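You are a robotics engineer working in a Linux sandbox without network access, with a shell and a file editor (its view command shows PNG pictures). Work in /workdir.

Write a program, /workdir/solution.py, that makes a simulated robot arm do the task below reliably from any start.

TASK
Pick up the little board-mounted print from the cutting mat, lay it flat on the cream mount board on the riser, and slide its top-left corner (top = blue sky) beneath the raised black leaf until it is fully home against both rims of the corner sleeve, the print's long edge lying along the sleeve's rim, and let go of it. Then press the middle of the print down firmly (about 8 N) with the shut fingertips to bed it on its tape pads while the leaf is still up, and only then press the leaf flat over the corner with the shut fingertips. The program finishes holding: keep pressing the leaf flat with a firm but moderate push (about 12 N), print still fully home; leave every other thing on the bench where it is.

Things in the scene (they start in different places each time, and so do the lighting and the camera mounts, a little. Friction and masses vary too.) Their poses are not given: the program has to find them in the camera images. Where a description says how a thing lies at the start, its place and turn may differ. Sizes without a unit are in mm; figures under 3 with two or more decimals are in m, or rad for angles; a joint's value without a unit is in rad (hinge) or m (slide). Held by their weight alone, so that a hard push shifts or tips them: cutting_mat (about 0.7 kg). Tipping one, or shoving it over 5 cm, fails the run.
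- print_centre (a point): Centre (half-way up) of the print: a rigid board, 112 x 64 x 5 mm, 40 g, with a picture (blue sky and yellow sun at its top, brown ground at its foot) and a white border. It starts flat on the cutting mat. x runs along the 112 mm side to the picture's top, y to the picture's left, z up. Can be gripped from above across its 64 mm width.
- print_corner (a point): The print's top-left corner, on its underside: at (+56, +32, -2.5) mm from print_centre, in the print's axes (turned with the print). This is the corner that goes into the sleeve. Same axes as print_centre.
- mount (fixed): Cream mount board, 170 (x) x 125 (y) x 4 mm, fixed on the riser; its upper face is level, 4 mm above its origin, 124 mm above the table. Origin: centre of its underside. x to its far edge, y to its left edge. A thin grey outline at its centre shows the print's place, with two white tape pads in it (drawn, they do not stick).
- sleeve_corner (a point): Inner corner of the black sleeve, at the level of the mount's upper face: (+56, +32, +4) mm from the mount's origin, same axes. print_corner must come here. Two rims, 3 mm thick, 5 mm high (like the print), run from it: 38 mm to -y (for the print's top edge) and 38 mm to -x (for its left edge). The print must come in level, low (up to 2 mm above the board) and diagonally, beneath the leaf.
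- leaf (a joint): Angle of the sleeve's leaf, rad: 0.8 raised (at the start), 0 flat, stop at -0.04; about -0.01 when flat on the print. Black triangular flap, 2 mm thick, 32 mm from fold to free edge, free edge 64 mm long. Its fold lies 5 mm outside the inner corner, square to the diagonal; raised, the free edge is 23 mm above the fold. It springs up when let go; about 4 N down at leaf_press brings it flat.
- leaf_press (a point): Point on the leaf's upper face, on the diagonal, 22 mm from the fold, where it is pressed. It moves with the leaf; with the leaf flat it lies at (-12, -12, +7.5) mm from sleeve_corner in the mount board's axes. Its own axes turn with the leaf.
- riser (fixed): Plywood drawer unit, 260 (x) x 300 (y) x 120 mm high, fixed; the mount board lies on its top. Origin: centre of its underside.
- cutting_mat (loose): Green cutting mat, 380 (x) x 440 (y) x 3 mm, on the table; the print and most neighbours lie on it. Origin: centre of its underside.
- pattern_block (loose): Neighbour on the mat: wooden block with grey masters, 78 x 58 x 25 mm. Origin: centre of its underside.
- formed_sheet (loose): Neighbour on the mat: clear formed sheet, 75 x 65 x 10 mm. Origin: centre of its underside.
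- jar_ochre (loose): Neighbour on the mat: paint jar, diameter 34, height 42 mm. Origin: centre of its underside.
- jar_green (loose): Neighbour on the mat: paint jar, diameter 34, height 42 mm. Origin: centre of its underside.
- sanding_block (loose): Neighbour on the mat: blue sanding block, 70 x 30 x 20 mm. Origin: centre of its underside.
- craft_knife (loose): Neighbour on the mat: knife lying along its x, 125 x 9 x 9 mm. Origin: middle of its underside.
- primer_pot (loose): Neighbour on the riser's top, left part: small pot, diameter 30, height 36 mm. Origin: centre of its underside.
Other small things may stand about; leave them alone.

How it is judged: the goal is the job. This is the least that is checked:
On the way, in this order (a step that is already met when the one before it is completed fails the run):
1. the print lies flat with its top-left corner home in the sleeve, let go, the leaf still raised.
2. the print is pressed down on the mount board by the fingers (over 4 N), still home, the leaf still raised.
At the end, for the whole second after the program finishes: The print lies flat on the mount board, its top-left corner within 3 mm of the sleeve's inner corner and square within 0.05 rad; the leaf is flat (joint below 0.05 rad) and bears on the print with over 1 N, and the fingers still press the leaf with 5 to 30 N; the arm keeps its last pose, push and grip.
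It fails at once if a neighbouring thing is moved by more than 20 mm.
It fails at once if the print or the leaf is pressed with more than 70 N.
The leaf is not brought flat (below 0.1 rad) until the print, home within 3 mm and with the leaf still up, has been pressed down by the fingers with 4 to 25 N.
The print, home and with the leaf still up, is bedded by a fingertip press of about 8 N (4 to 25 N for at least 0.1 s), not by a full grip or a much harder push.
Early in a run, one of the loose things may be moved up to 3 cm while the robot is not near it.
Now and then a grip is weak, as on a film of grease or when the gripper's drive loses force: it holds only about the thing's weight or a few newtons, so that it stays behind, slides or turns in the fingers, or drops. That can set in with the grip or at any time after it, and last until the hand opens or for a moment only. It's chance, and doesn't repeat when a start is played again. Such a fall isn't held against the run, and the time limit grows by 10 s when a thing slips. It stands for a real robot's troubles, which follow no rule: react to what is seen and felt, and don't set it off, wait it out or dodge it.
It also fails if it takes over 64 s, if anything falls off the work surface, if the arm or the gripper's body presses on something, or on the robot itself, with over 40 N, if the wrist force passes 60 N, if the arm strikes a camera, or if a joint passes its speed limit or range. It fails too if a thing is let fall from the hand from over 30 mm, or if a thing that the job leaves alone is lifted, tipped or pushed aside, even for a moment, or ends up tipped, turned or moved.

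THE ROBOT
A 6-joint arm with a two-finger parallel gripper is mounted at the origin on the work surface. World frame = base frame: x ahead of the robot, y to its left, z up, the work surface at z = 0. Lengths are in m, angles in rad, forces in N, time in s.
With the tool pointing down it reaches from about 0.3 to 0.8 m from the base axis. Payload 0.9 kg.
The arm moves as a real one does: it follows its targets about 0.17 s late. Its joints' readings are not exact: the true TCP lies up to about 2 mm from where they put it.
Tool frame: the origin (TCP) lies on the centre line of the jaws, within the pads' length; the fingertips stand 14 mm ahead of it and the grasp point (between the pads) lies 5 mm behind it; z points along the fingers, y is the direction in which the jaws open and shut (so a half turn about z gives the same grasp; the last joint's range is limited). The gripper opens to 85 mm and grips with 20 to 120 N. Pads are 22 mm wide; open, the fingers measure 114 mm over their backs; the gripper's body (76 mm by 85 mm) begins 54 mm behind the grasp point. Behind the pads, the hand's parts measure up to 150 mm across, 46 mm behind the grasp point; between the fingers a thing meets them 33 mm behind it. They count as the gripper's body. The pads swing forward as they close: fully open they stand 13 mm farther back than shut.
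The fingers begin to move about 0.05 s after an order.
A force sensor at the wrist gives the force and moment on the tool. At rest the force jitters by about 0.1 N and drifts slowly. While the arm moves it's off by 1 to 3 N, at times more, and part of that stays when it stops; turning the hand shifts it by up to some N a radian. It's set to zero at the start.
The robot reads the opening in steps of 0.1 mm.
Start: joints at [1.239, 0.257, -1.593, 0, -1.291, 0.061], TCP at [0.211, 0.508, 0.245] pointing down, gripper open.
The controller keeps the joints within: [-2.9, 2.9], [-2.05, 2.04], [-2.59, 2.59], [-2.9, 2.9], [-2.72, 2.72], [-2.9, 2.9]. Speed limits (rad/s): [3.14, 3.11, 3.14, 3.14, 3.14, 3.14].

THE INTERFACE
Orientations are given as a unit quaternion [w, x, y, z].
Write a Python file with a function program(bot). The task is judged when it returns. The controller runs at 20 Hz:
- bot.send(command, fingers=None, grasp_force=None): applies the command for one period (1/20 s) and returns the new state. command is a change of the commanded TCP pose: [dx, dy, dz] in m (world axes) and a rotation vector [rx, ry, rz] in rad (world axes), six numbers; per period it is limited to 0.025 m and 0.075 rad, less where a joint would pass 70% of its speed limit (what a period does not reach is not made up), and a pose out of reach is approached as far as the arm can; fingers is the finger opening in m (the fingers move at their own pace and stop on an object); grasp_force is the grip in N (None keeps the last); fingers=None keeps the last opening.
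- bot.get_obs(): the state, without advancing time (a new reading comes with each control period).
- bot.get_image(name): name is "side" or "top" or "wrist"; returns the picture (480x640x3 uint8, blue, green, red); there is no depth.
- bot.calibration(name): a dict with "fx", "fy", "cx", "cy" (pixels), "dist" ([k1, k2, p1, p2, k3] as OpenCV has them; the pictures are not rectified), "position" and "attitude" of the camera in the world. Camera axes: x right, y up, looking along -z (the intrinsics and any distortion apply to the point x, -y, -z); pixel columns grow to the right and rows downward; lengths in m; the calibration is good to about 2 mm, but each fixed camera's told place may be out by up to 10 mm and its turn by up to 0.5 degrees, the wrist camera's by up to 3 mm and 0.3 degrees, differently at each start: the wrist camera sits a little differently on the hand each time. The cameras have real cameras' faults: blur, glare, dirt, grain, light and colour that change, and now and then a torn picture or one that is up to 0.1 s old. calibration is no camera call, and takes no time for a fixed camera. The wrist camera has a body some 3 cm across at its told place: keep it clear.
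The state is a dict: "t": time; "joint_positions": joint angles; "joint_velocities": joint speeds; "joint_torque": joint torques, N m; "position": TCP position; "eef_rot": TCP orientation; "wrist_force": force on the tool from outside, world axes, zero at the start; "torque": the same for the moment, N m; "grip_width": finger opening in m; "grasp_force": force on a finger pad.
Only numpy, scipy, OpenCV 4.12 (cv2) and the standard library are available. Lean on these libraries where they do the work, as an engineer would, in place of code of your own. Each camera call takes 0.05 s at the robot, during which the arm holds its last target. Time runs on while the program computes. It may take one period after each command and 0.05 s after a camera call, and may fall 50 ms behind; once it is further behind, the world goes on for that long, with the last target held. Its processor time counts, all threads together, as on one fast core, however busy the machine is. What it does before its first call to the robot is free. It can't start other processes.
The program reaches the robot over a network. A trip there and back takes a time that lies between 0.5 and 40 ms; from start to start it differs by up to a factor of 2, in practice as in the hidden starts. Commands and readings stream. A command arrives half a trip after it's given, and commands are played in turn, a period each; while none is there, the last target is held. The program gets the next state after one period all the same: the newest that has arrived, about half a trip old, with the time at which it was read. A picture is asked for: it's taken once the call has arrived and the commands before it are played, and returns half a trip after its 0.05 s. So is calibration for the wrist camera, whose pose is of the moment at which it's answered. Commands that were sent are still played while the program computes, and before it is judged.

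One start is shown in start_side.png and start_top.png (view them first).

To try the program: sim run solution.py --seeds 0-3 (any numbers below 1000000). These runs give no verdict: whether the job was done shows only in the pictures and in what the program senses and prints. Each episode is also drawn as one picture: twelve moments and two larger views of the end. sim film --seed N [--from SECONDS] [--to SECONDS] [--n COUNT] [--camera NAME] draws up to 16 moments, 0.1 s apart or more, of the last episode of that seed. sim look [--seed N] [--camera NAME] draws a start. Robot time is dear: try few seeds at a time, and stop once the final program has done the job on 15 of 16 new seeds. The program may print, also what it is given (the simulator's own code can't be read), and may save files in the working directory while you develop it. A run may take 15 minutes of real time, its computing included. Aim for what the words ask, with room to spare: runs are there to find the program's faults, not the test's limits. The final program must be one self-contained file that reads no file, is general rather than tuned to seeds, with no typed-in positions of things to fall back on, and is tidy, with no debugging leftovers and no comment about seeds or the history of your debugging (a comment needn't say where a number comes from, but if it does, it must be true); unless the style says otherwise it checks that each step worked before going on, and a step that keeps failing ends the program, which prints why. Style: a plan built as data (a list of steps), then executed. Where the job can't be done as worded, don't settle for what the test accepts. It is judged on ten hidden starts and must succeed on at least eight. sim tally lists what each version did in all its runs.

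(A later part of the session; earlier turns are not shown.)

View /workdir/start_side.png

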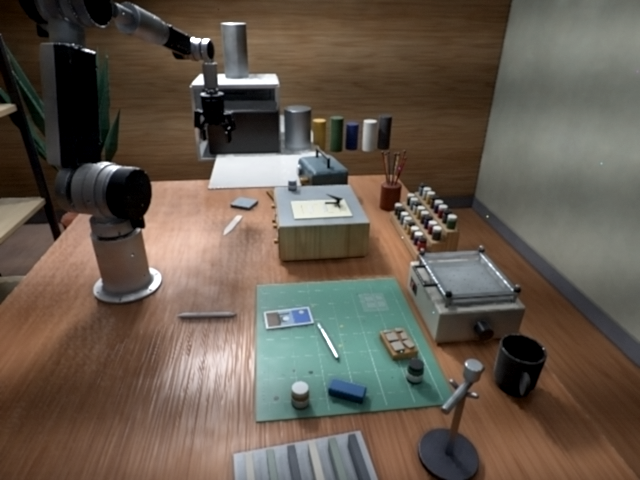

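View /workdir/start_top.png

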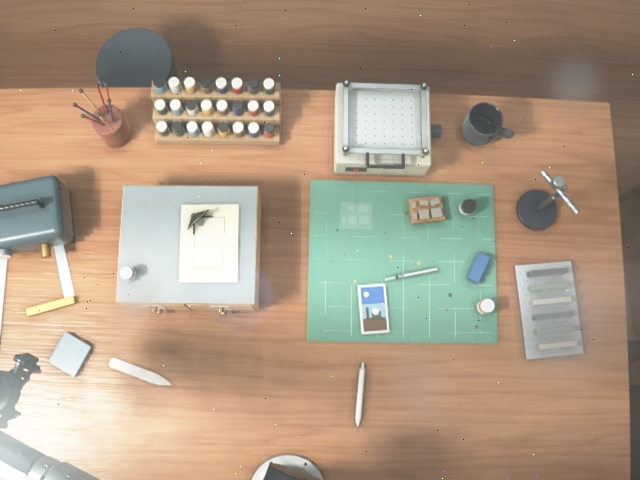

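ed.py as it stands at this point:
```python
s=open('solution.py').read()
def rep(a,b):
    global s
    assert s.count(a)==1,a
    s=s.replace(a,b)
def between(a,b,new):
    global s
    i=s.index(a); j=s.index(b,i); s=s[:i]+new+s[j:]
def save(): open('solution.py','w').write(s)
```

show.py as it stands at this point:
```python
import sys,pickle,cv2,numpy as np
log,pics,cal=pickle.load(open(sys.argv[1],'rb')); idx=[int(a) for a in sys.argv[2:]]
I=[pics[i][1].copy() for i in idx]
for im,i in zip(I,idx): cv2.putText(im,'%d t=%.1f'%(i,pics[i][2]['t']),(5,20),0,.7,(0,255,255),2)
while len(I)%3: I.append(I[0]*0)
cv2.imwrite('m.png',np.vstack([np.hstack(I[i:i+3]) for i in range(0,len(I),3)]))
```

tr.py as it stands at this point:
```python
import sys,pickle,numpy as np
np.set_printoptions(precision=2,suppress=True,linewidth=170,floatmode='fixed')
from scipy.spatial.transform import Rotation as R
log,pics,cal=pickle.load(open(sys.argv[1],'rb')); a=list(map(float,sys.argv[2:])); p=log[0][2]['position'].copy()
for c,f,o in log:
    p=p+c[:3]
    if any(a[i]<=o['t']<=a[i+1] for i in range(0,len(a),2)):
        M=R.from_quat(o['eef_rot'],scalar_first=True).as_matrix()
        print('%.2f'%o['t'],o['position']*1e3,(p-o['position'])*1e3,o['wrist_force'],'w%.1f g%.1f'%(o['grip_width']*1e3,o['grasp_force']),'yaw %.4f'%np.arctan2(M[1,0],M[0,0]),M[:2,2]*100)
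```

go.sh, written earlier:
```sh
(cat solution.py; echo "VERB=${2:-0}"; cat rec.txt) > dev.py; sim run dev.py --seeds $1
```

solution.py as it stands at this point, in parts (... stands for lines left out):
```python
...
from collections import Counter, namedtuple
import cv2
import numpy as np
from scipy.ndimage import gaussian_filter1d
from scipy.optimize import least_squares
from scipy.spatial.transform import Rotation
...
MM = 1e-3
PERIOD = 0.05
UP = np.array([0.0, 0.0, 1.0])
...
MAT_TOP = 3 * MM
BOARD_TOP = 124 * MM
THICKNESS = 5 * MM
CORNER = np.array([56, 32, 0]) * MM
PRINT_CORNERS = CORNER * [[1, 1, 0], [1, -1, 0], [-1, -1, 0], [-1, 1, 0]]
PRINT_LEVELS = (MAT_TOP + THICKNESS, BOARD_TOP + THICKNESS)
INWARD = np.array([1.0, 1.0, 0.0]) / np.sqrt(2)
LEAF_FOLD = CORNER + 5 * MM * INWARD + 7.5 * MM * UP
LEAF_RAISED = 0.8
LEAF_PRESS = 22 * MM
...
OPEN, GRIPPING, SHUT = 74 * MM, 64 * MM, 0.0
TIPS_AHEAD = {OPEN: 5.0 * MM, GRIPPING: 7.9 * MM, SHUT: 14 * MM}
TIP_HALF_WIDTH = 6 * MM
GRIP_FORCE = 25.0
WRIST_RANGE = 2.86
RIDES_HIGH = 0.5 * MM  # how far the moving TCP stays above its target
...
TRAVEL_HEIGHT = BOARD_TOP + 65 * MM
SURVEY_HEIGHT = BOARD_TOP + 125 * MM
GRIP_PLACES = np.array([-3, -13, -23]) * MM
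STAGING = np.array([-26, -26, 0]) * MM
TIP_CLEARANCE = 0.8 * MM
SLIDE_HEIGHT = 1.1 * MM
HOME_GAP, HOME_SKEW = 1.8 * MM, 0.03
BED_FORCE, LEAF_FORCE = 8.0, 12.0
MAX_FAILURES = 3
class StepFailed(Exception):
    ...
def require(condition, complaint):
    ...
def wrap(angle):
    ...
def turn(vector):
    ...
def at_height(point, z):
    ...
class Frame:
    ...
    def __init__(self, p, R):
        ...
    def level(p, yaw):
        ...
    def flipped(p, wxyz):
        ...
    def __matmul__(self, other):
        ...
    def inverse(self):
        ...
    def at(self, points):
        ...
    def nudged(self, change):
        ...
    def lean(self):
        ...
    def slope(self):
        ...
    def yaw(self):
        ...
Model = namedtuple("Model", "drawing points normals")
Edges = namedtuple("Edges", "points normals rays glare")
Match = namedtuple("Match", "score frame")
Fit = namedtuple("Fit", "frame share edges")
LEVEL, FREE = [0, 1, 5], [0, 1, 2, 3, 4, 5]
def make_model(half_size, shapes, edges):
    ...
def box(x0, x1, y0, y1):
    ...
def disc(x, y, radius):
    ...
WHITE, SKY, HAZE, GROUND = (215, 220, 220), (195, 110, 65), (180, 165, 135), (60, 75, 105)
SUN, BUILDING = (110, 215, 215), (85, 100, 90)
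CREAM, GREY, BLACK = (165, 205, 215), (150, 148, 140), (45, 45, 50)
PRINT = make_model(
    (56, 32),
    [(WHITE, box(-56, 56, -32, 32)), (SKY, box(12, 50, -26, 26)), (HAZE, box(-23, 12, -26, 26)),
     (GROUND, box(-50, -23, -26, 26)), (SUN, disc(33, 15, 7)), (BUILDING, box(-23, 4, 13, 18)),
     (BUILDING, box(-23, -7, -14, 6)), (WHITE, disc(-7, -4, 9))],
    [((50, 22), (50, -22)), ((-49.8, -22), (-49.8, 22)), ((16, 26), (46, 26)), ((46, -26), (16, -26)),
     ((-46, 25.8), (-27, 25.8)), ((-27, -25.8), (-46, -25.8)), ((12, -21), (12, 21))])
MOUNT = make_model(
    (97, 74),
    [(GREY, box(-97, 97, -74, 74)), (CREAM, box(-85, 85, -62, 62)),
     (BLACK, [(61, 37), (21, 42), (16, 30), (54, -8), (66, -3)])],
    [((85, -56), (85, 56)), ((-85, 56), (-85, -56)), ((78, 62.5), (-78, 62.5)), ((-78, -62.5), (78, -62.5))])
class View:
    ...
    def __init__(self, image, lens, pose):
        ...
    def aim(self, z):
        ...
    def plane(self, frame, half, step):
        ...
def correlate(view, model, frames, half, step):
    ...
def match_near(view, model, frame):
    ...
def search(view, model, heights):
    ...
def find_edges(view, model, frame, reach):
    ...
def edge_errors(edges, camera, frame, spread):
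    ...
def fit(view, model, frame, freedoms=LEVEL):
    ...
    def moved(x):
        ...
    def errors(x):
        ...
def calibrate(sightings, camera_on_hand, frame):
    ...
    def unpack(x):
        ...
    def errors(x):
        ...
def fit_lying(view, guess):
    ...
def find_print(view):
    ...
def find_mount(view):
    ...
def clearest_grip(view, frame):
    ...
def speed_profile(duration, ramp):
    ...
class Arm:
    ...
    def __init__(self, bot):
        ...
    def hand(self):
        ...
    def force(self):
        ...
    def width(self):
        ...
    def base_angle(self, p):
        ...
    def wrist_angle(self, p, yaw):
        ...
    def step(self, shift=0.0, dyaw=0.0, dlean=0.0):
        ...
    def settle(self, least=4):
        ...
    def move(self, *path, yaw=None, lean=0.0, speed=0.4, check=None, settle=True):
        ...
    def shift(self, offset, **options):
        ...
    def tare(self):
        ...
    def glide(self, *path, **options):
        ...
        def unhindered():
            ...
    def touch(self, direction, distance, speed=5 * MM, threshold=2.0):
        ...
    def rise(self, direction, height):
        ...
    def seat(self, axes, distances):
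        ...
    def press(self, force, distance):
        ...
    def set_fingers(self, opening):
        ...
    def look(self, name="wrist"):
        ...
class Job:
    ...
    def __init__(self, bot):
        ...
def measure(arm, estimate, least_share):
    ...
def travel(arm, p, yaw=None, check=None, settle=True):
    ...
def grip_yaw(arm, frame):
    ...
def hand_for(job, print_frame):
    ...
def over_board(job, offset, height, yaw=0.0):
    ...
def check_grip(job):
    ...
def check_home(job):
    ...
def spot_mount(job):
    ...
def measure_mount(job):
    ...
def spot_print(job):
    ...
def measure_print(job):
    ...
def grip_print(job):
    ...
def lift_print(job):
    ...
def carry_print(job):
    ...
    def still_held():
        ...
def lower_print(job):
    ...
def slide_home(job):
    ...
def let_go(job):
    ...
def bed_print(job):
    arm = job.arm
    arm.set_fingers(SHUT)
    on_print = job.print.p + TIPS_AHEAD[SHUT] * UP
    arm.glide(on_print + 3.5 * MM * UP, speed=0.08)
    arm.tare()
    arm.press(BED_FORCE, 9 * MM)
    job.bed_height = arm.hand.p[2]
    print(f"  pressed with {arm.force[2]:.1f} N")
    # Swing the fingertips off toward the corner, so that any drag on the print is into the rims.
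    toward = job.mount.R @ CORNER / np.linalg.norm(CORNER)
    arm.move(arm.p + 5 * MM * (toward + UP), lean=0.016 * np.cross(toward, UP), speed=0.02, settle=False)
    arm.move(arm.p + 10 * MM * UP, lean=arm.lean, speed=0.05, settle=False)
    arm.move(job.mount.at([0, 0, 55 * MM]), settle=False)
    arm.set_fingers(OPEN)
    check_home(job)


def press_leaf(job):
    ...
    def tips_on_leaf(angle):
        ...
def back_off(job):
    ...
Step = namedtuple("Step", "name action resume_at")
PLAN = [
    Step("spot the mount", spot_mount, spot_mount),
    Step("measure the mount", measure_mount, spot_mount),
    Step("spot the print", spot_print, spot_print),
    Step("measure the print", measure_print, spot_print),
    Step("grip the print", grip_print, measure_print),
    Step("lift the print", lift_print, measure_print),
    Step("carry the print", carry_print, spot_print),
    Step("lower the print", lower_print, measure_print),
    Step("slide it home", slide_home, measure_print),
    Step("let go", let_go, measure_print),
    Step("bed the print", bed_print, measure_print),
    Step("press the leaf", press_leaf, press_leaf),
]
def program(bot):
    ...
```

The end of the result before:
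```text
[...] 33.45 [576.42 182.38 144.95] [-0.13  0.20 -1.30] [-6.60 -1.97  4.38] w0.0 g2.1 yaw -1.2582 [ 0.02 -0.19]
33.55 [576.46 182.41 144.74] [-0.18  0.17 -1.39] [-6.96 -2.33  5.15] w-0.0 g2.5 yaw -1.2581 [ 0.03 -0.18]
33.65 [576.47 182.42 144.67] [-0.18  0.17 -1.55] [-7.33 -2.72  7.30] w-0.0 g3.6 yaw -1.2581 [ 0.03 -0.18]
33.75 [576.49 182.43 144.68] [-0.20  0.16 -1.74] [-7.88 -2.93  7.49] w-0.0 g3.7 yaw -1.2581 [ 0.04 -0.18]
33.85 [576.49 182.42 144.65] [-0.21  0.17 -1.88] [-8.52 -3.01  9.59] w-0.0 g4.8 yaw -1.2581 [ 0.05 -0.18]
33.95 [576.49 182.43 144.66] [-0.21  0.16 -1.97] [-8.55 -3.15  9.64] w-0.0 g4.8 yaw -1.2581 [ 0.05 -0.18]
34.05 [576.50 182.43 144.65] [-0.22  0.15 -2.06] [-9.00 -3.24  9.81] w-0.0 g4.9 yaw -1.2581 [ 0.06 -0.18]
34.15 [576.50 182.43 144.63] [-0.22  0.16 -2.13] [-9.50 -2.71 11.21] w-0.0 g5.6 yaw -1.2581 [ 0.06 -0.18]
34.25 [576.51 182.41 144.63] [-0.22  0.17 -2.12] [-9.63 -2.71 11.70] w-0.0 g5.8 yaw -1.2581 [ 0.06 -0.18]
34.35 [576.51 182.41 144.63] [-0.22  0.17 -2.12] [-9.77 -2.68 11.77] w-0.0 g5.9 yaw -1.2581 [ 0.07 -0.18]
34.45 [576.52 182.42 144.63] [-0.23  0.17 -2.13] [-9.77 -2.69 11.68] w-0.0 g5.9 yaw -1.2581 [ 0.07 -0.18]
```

```bash
cd /workdir; python3 - <<'E'
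from ed import *
rep('arm.p + 5 * MM * (toward + UP), lean=0.016','arm.p + (3 * toward + 5 * UP) * MM, lean=0.012')
save()
E
sh go.sh 4-7 0 | grep -v -e 'grip at' ; sh go.sh 11 0; sh go.sh 37-38 0
```

```text
seed 4: ran (38.24 s, 0.68 s of it while the program computed)
  peaks (forces smoothed over 0.04 s; joint_speed as a share of its limit): {'wrist_N': 13.3, 'joint_speed': 0.41}
  printed:
     0.0 s  spot the mount
     0.1 s  measure the mount
          cal [-0.97  0.32  1.39] [-0.07  0.14 -0.  ] [552.92 184.11 124.  ] -0.389
     4.2 s  spot the print
     4.3 s  measure the print
     7.4 s  grip the print
    12.4 s  lift the print
      seen 0.7 mm and 0.022 rad from where it was gripped
    13.2 s  carry the print
    16.3 s  lower the print
      seen 1.0 mm and 0.013 rad from where it was gripped
    19.9 s  slide it home
      top rim felt +1.7 mm from where it was seen
      left rim felt +0.5 mm from where it was seen
    24.7 s  let go
      corner off by (-0.4, -1.1) mm, skew -0.006 rad
    25.9 s  bed the print
      pressed with 7.7 N
      corner off by (-0.3, -0.9) mm, skew -0.005 rad
    31.5 s  press the leaf
      holding with 11.4 N, -0.4 mm from a flat leaf's height
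    36.9 s  done: holding the leaf flat
    d/run_21453525.pkl
seed 5: ran (35.31 s, 0.73 s of it while the program computed)
  peaks (forces smoothed over 0.04 s; joint_speed as a share of its limit): {'wrist_N': 14.63, 'joint_speed': 0.4}
  printed:
     0.0 s  spot the mount
     0.1 s  measure the mount
          cal [-2.95  1.31  0.08] [-0.04  0.03 -0.01] [529.61 197.9  124.  ] -0.401
     4.1 s  spot the print
     4.3 s  measure the print
     6.6 s  grip the print
    11.6 s  lift the print
      seen 0.8 mm and 0.023 rad from where it was gripped
    12.4 s  carry the print
    14.9 s  lower the print
      seen 0.7 mm and 0.024 rad from where it was gripped
    18.4 s  slide it home
      top rim felt +0.3 mm from where it was seen
      left rim felt +0.1 mm from where it was seen
    21.8 s  let go
      corner off by (0.4, -0.7) mm, skew -0.008 rad
    23.0 s  bed the print
      pressed with 8.2 N
      corner off by (0.5, -0.6) mm, skew -0.006 rad
    28.6 s  press the leaf
      holding with 12.6 N, -0.4 mm from a flat leaf's height
    34.0 s  done: holding the leaf flat
    d/run_21453533.pkl
seed 6: ran (36.33 s, 0.69 s of it while the program computed)
  peaks (forces smoothed over 0.04 s; joint_speed as a share of its limit): {'wrist_N': 13.48, 'joint_speed': 0.41}
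  printed:
     0.0 s  spot the mount
     0.1 s  measure the mount
          cal [-0.38  1.08 -1.85] [-0.03 -0.01 -0.01] [557.96 182.8  124.  ] -0.162
     4.2 s  spot the print
     4.3 s  measure the print
     6.9 s  grip the print
    11.9 s  lift the print
      seen 3.4 mm and 0.031 rad from where it was gripped
    12.7 s  carry the print
    15.5 s  lower the print
      seen 1.8 mm and 0.030 rad from where it was gripped
    19.1 s  slide it home
      top rim felt +0.9 mm from where it was seen
      left rim felt +0.4 mm from where it was seen
    22.6 s  let go
      corner off by (-0.5, -0.8) mm, skew -0.006 rad
    23.9 s  bed the print
      pressed with 7.9 N
      corner off by (-0.3, -0.8) mm, skew -0.006 rad
    29.5 s  press the leaf
      holding with 11.9 N, -0.4 mm from a flat leaf's height
    35.0 s  done: holding the leaf flat
    d/run_21453581.pkl
seed 7: ran (36.33 s, 0.72 s of it while the program computed)
  peaks (forces smoothed over 0.04 s; joint_speed as a share of its limit): {'wrist_N': 13.31, 'joint_speed': 0.4}
  printed:
     0.0 s  spot the mount
     0.1 s  measure the mount
          cal [-0.27 -0.34 -1.01] [-0.11  0.    0.  ] [532.64 212.83 124.  ] 0.123
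     4.3 s  spot the print
     4.4 s  measure the print
     7.0 s  grip the print
    12.1 s  lift the print
      seen 1.6 mm and 0.025 rad from where it was gripped
    12.9 s  carry the print
    15.7 s  lower the print
      seen 2.2 mm and 0.021 rad from where it was gripped
    19.2 s  slide it home
      top rim felt +1.0 mm from where it was seen
      left rim felt +0.4 mm from where it was seen
    22.7 s  let go
      corner off by (-0.4, -0.8) mm, skew -0.009 rad
    24.0 s  bed the print
      pressed with 7.8 N
      corner off by (-0.3, -0.7) mm, skew -0.008 rad
    29.6 s  press the leaf
      holding with 11.9 N, -0.3 mm from a flat leaf's height
    35.0 s  done: holding the leaf flat
    d/run_21453578.pkl
seed 4 drawn, picture: /workdir/pics/film_17_4.png
seed 5 drawn, picture: /workdir/pics/film_17_5.png
seed 6 drawn, picture: /workdir/pics/film_17_6.png
seed 7 drawn, picture: /workdir/pics/film_17_7.png
4 run
seed 11: ran (36.28 s, 0.72 s of it while the program computed)
  peaks (forces smoothed over 0.04 s; joint_speed as a share of its limit): {'wrist_N': 14.4, 'joint_speed': 0.4}
  printed:
     0.0 s  spot the mount
     0.1 s  measure the mount
          cal [1.63 1.7  0.13] [ 0.01  0.07 -0.02] [504.17 200.66 124.  ] -0.444
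     4.0 s  spot the print
     4.1 s  measure the print
     6.8 s  grip the print
          grip at -0.003
    11.8 s  lift the print
      seen 2.4 mm and 0.041 rad from where it was gripped
    12.6 s  carry the print
    15.4 s  lower the print
      seen 0.4 mm and 0.023 rad from where it was gripped
    18.9 s  slide it home
      top rim felt +1.3 mm from where it was seen
      left rim felt +0.7 mm from where it was seen
    22.4 s  let go
      corner off by (-0.5, -0.9) mm, skew -0.007 rad
    23.6 s  bed the print
      pressed with 8.4 N
      corner off by (-0.3, -0.8) mm, skew -0.006 rad
    29.3 s  press the leaf
      holding with 13.0 N, -0.4 mm from a flat leaf's height
    35.0 s  done: holding the leaf flat
    d/run_21456100.pkl
seed 11 drawn, picture: /workdir/pics/film_18_11.png
1 run
seed 37: ran (41.48 s, 0.89 s of it while the program computed)
  peaks (forces smoothed over 0.04 s; joint_speed as a share of its limit): {'wrist_N': 14.51, 'joint_speed': 0.55}
  printed:
     0.0 s  spot the mount
     0.1 s  measure the mount
      failed: the wrist camera does not make out the mount board
     4.8 s  spot the mount
     4.8 s  measure the mount
          cal [-0.31  0.42  0.66] [-0.11 -0.06 -0.  ] [543.39 192.14 124.  ] -0.222
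     8.2 s  spot the print
     8.4 s  measure the print
    11.2 s  grip the print
          grip at -0.003
    16.2 s  lift the print
      seen 1.6 mm and 0.040 rad from where it was gripped
    17.1 s  carry the print
    19.9 s  lower the print
      seen 3.3 mm and 0.049 rad from where it was gripped
    23.5 s  slide it home
      top rim felt +0.6 mm from where it was seen
      left rim felt -0.1 mm from where it was seen
    27.9 s  let go
      corner off by (0.2, -0.7) mm, skew -0.006 rad
    29.1 s  bed the print
      pressed with 7.7 N
      corner off by (0.2, -0.6) mm, skew -0.005 rad
    34.8 s  press the leaf
      holding with 11.9 N, -0.4 mm from a flat leaf's height
    40.1 s  done: holding the leaf flat
    d/run_21458691.pkl
seed 38: ran (37.77 s, 0.71 s of it while the program computed)
  peaks (forces smoothed over 0.04 s; joint_speed as a share of its limit): {'wrist_N': 13.5, 'joint_speed': 0.42}
  printed:
     0.0 s  spot the mount
     0.1 s  measure the mount
          cal [ 0.98  0.72 -0.42] [-0.06  0.03 -0.01] [559.17 166.08 124.  ] 0.054
     4.3 s  spot the print
     4.4 s  measure the print
     7.8 s  grip the print
          grip at -0.003
    12.8 s  lift the print
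      seen 0.7 mm and 0.015 rad from where it was gripped
    13.7 s  carry the print
    17.2 s  lower the print
      seen 2.5 mm and 0.023 rad from where it was gripped
    20.9 s  slide it home
      top rim felt +0.1 mm from where it was seen
      left rim felt +0.4 mm from where it was seen
    24.0 s  let go
      corner off by (-0.0, -0.8) mm, skew -0.004 rad
    25.4 s  bed the print
      pressed with 8.1 N
      corner off by (-0.1, -0.7) mm, skew -0.004 rad
    31.1 s  press the leaf
      holding with 11.7 N, -0.4 mm from a flat leaf's height
    36.4 s  done: holding the leaf flat
    d/run_21458419.pkl
seed 37 drawn, picture: /workdir/pics/film_20_37.png
seed 38 drawn, picture: /workdir/pics/film_20_38.png
2 run
```

```bash
cd /workdir; python3 show.py d/run_21458691.pkl 0 1 2 3 4 5; python3 tr.py d/run_21453525.pkl 21.5 24.9 | cut -c1-100 | awk 'NR%2'
```

View /workdir/m.png

View /workdir/pics/film_17_4.png

```text
21.51 [546.72 184.65 133.88] [ 0.06 -0.23 -0.54] [ 0.70  4.83 -0.27] w62.8 g27.5 yaw -0.3888 [ 0.09 
21.61 [546.83 184.69 133.97] [-0.05 -0.27 -0.63] [ 0.67  4.67 -0.22] w62.8 g27.5 yaw -0.3888 [ 0.11 
21.71 [546.86 184.69 133.96] [-0.08 -0.28 -0.63] [ 0.78  4.75 -0.17] w62.8 g27.5 yaw -0.3888 [ 0.11 
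21.81 [546.87 184.71 133.93] [ 0.30 -0.13 -0.59] [ 0.71  4.73 -0.10] w62.8 g27.5 yaw -0.3888 [ 0.10 
21.91 [547.05 184.77 133.93] [ 0.52 -0.03 -0.60] [ 0.64  4.64 -0.08] w62.8 g27.5 yaw -0.3888 [ 0.10 
22.01 [547.37 184.91 133.92] [ 0.59 -0.01 -0.58] [ 0.92  4.92 -0.13] w62.8 g27.5 yaw -0.3888 [ 0.10 
22.11 [547.74 185.05 133.88] [ 0.61  0.02 -0.55] [ 0.88  4.80 -0.23] w62.8 g27.5 yaw -0.3888 [ 0.10 
22.21 [548.12 185.21 133.87] [ 0.62  0.02 -0.53] [ 1.03  4.79 -0.38] w62.8 g27.5 yaw -0.3888 [ 0.10 
22.31 [548.51 185.37 133.87] [ 0.62  0.03 -0.53] [ 1.08  4.88 -0.39] w62.8 g27.5 yaw -0.3888 [ 0.10 
22.41 [548.90 185.53 133.88] [ 0.62  0.03 -0.54] [ 1.01  4.96 -0.20] w62.8 g27.5 yaw -0.3888 [ 0.10 
22.51 [549.29 185.69 133.88] [ 0.62  0.04 -0.54] [ 0.91  4.80 -0.23] w62.8 g27.5 yaw -0.3889 [ 0.10 
22.61 [549.68 185.85 133.88] [ 0.62  0.04 -0.55] [ 1.02  4.71 -0.37] w62.8 g27.5 yaw -0.3889 [ 0.10 
22.71 [549.83 185.89 133.80] [ 0.86  0.16 -0.46] [ 0.23  3.49 -0.10] w62.8 g27.5 yaw -0.3892 [ 0.02 
22.81 [549.94 185.92 133.67] [ 1.09  0.16 -0.34] [-0.84  2.36  0.05] w62.8 g27.5 yaw -0.3893 [-0.05 
22.91 [550.03 185.93 133.55] [ 1.27  0.03 -0.21] [-1.37  0.75  0.21] w62.8 g27.5 yaw -0.3894 [-0.13 
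23.01 [550.11 185.95 133.46] [ 1.47 -0.10 -0.12] [-2.28 -0.33  0.31] w62.8 g27.5 yaw -0.3894 [-0.19 
23.11 [550.14 185.96 133.39] [ 1.72 -0.23 -0.06] [-2.62 -0.98  0.57] w62.8 g27.6 yaw -0.3894 [-0.24 
23.21 [550.18 185.96 133.33] [ 1.96 -0.34  0.01] [-3.14 -1.44  0.78] w62.8 g27.6 yaw -0.3895 [-0.30 
23.31 [550.22 185.97 133.27] [ 2.20 -0.46  0.06] [-3.39 -2.06  0.89] w62.8 g27.6 yaw -0.3895 [-0.34 
23.41 [550.25 185.97 133.21] [ 2.44 -0.58  0.13] [-3.79 -2.78  0.99] w62.8 g27.6 yaw -0.3895 [-0.39 
23.51 [550.29 185.99 133.15] [ 2.68 -0.71  0.18] [-4.15 -3.26  1.15] w62.8 g27.6 yaw -0.3895 [-0.44 
23.61 [550.32 185.99 133.09] [ 2.93 -0.83  0.25] [-4.39 -3.99  1.09] w62.8 g27.6 yaw -0.3893 [-0.49 
23.71 [550.36 185.99 133.04] [ 3.17 -0.93  0.30] [-4.97 -4.70  1.64] w62.8 g27.7 yaw -0.3890 [-0.55 
23.81 [550.37 186.00 133.03] [ 3.44 -1.06  0.30] [-5.57 -5.21  2.21] w62.8 g27.7 yaw -0.3888 [-0.60 
23.91 [550.51 185.90 132.93] [ 3.58 -1.08  0.41] [-5.27 -4.37  1.04] w62.8 g27.6 yaw -0.3886 [-0.63 
24.01 [550.70 185.82 132.90] [ 3.66 -1.11  0.44] [-6.24 -4.04  1.77] w62.8 g27.7 yaw -0.3884 [-0.66 
24.11 [550.94 185.72 132.91] [ 3.70 -1.12  0.43] [-6.11 -4.22  1.77] w62.8 g27.7 yaw -0.3884 [-0.66 
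24.21 [551.21 185.61 132.91] [ 3.70 -1.12  0.43] [-6.23 -4.33  1.84] w62.8 g27.7 yaw -0.3884 [-0.66 
24.31 [551.38 185.52 132.90] [ 3.81 -1.14  0.44] [-7.27 -3.03  2.38] w62.8 g27.7 yaw -0.3883 [-0.69 
24.41 [551.41 185.51 132.90] [ 4.06 -1.25  0.44] [-8.29 -2.63  2.91] w62.8 g27.8 yaw -0.3881 [-0.75 
24.51 [551.42 185.48 132.90] [ 4.19 -1.28  0.44] [-9.43 -1.86  3.37] w62.8 g27.8 yaw -0.3878 [-0.80 
24.61 [551.43 185.48 132.90] [ 4.17 -1.27  0.43] [-10.20  -1.50   3.92] w62.8 g27.9 yaw -0.3876 [-0.
24.71 [551.45 185.47 132.92] [ 4.16 -1.27  0.42] [-10.50  -1.45   4.05] w62.8 g27.9 yaw -0.3875 [-0.
24.81 [553.84 186.47 133.65] [ 1.77 -2.27 -0.31] [1.32 4.68 0.62] w72.1 g0.0 yaw -0.3856 [-0.22 -0.1
```

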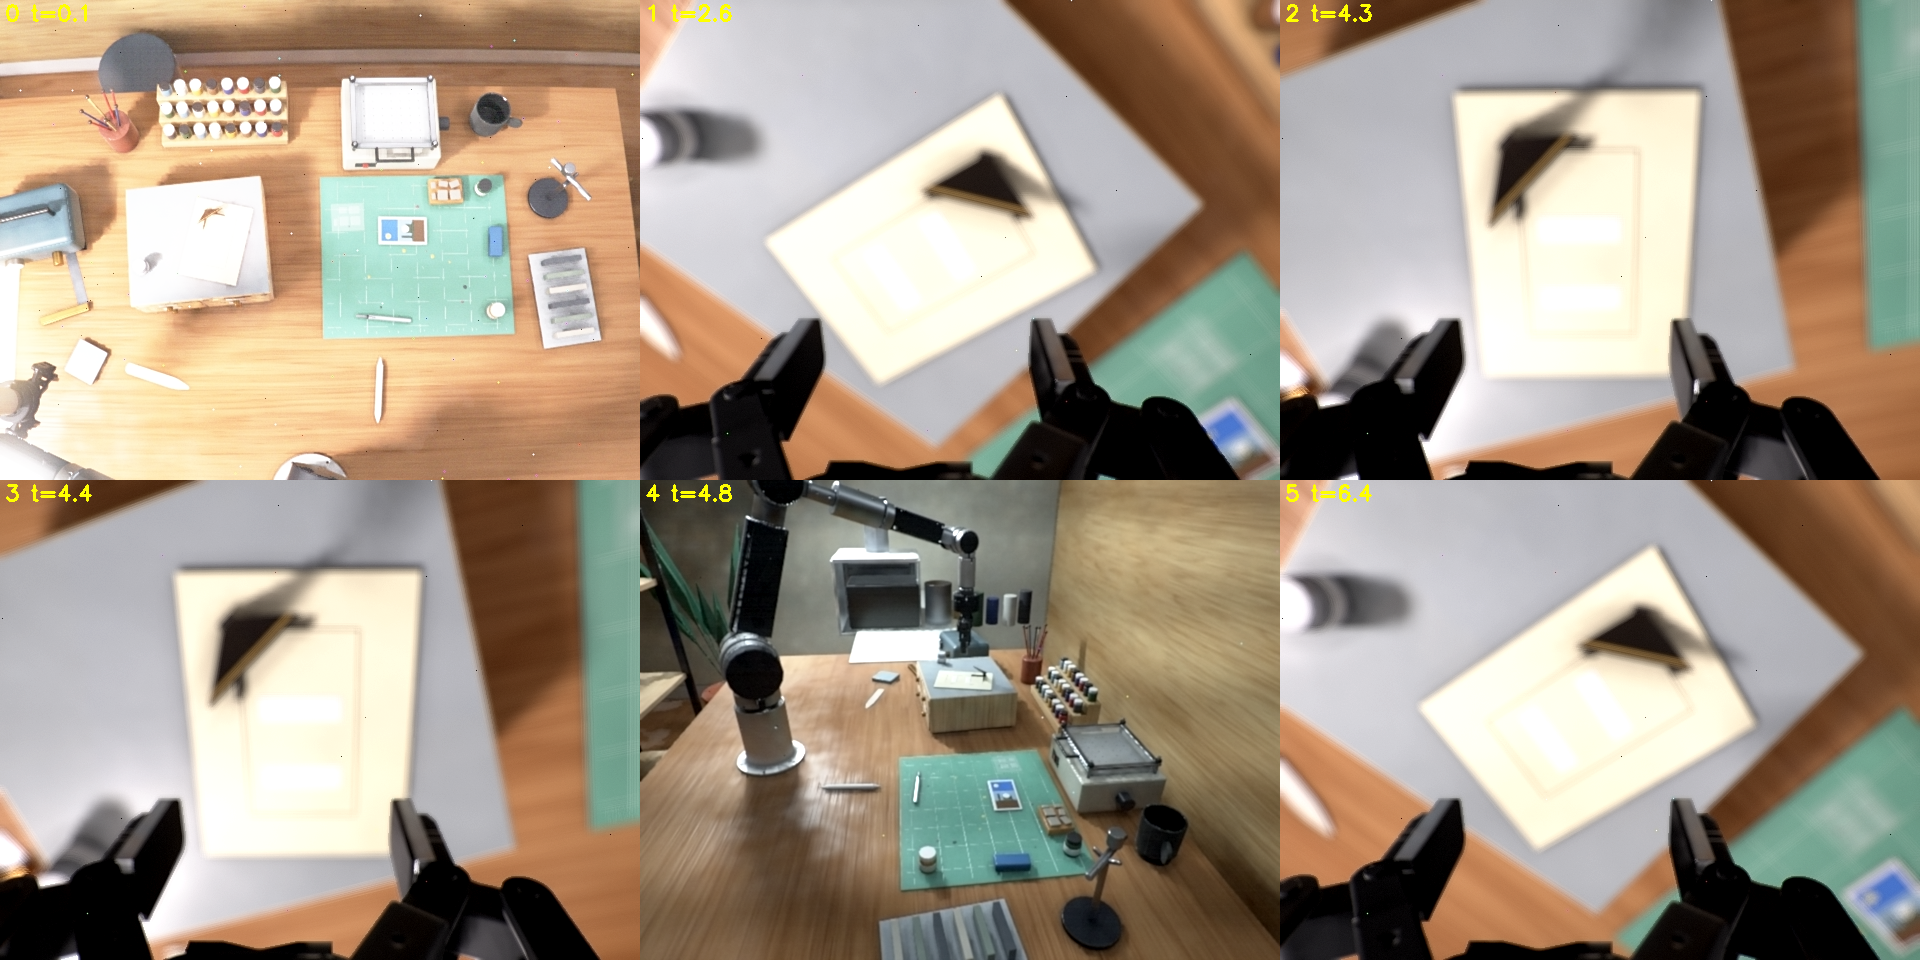

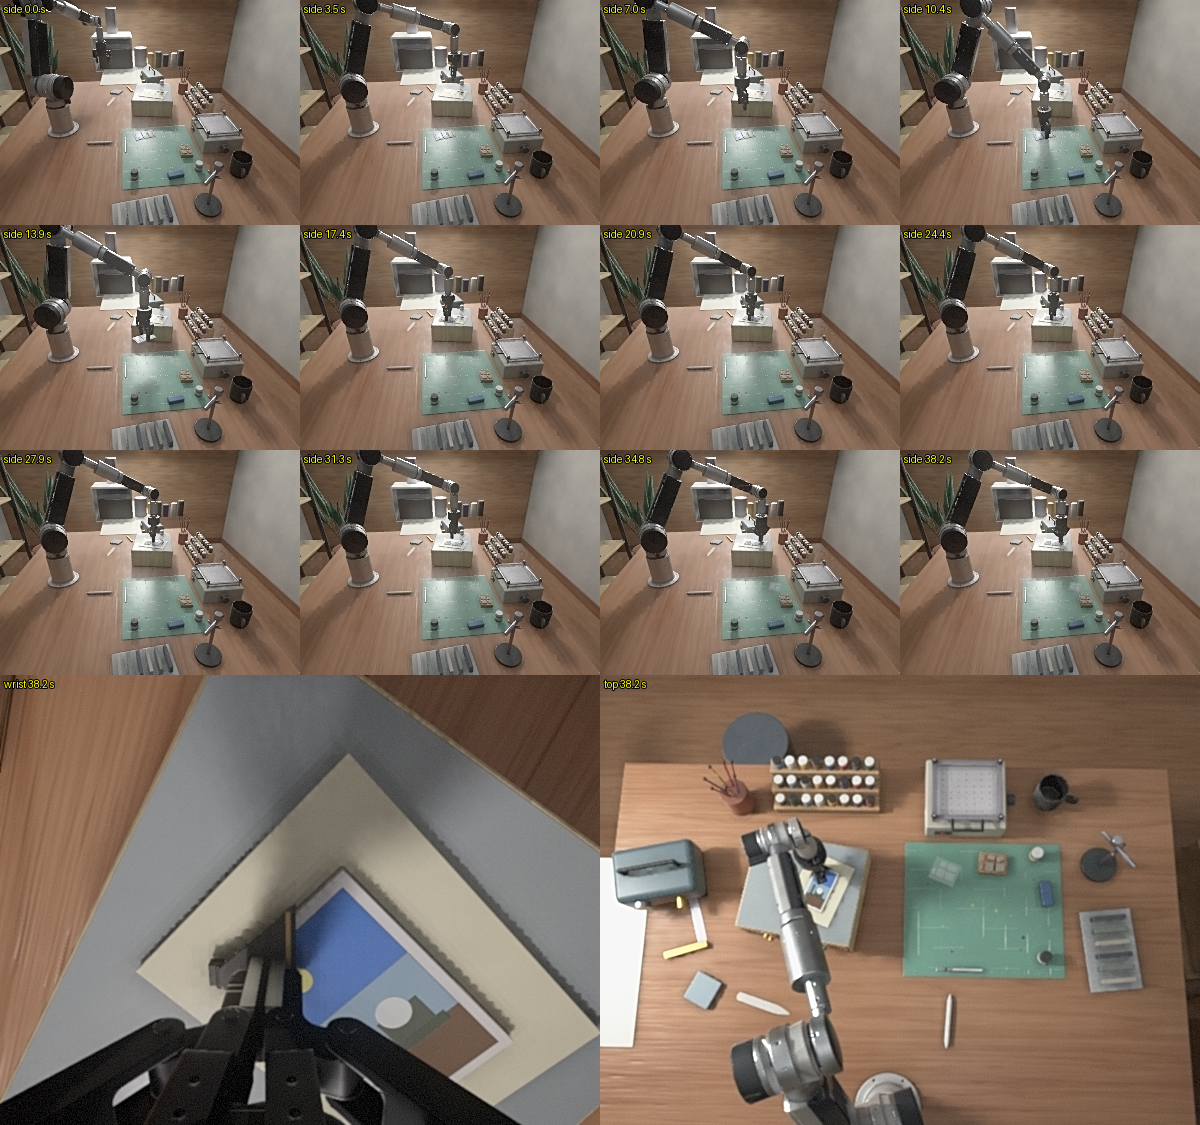

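```bash
cd /workdir; cat > t4.py <<'E'
from solution import *
import pickle,glob
np.set_printoptions(precision=1,suppress=True,linewidth=170)
def H(o): return Frame.flipped(o['position'],o['eef_rot'])
for name in sorted(glob.glob('d/run_*')):
    log,pics,cal=pickle.load(open(name,'rb'))
    c=cal['wrist']; seat=H(log[0][2]).inverse()@Frame.flipped(c['position'],c['attitude']); out=name
    for i in (1,2):
        v=View(pics[i][1],c,H(pics[i][2])@seat); g=search(v,MOUNT,[BOARD_TOP]); r=find_mount(v)
        out+=' | %.2f %s %.3f share %.2f'%(g.score,(r.frame.inverse()@g.frame).p[:2]*1e3,wrap(g.frame.yaw-r.frame.yaw),r.share)
    print(out)
E
python3 t4.py
```

```text
d/run_21366708.pkl | 0.87 [ 1.6 -1. ] 0.000 share 0.96 | 0.79 [0.6 3.1] -0.000 share 0.94
d/run_21373531.pkl | 0.87 [ 1.6 -1. ] 0.001 share 0.98 | 0.79 [0.5 3.5] -0.000 share 0.94
d/run_21395552.pkl | 0.90 [ 3.7 -0.4] -0.009 share 0.99 | 0.74 [3.1 1.4] -0.002 share 0.79
d/run_21399911.pkl | 0.85 [ 0.4 -1.5] -0.017 share 1.00 | 0.77 [-0.1  0. ] 0.016 share 0.88
d/run_21421584.pkl | 0.83 [ 4.  -0.2] -0.008 share 0.98 | 0.72 [2.8 1.2] -0.003 share 0.74
d/run_21425258.pkl | 0.89 [2.9 0.1] -0.028 share 1.00 | 0.80 [-0.2  3.9] -0.027 share 0.91
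d/run_21425320.pkl | 0.86 [2.4 0.3] -0.016 share 1.00 | 0.82 [2.2 2.3] -0.017 share 0.93
d/run_21429490.pkl | 0.89 [ 3.6 -0.5] 0.005 share 1.00 | 0.81 [0.9 2.4] -0.030 share 0.93
d/run_21442250.pkl | 0.86 [2.4 0.3] -0.016 share 1.00 | 0.82 [2.2 2.3] -0.017 share 0.93
d/run_21449596.pkl | 0.86 [2.3 0.4] -0.016 share 1.00 | 0.82 [2.2 2.3] -0.017 share 0.93
d/run_21453525.pkl | 0.89 [ 3.6 -0.5] 0.005 share 1.00 | 0.81 [0.9 2.4] -0.030 share 0.93
d/run_21453533.pkl | 0.87 [0.5 0.2] -0.017 share 1.00 | 0.78 [-1.7  2.1] -0.018 share 0.87
d/run_21453578.pkl | 0.89 [1.8 0.4] -0.019 share 1.00 | 0.80 [0.9 3.5] -0.054 share 0.93
d/run_21453581.pkl | 0.83 [2.9 1.5] 0.006 share 0.97 | 0.73 [2.1 3.1] -0.031 share 0.93
d/run_21456100.pkl | 0.90 [ 2.2 -1.1] -0.010 share 1.00 | 0.80 [0.2 3.8] -0.011 share 0.92
d/run_21458419.pkl | 0.73 [ 1.2 -0.9] -0.020 share 0.96 | 0.70 [-1.5  0.9] -0.018 share 0.94
d/run_21458691.pkl | 0.86 [4.1 0.7] -0.004 share 0.99 | 0.76 [2.8 5.6] -0.042 share 0.47
```

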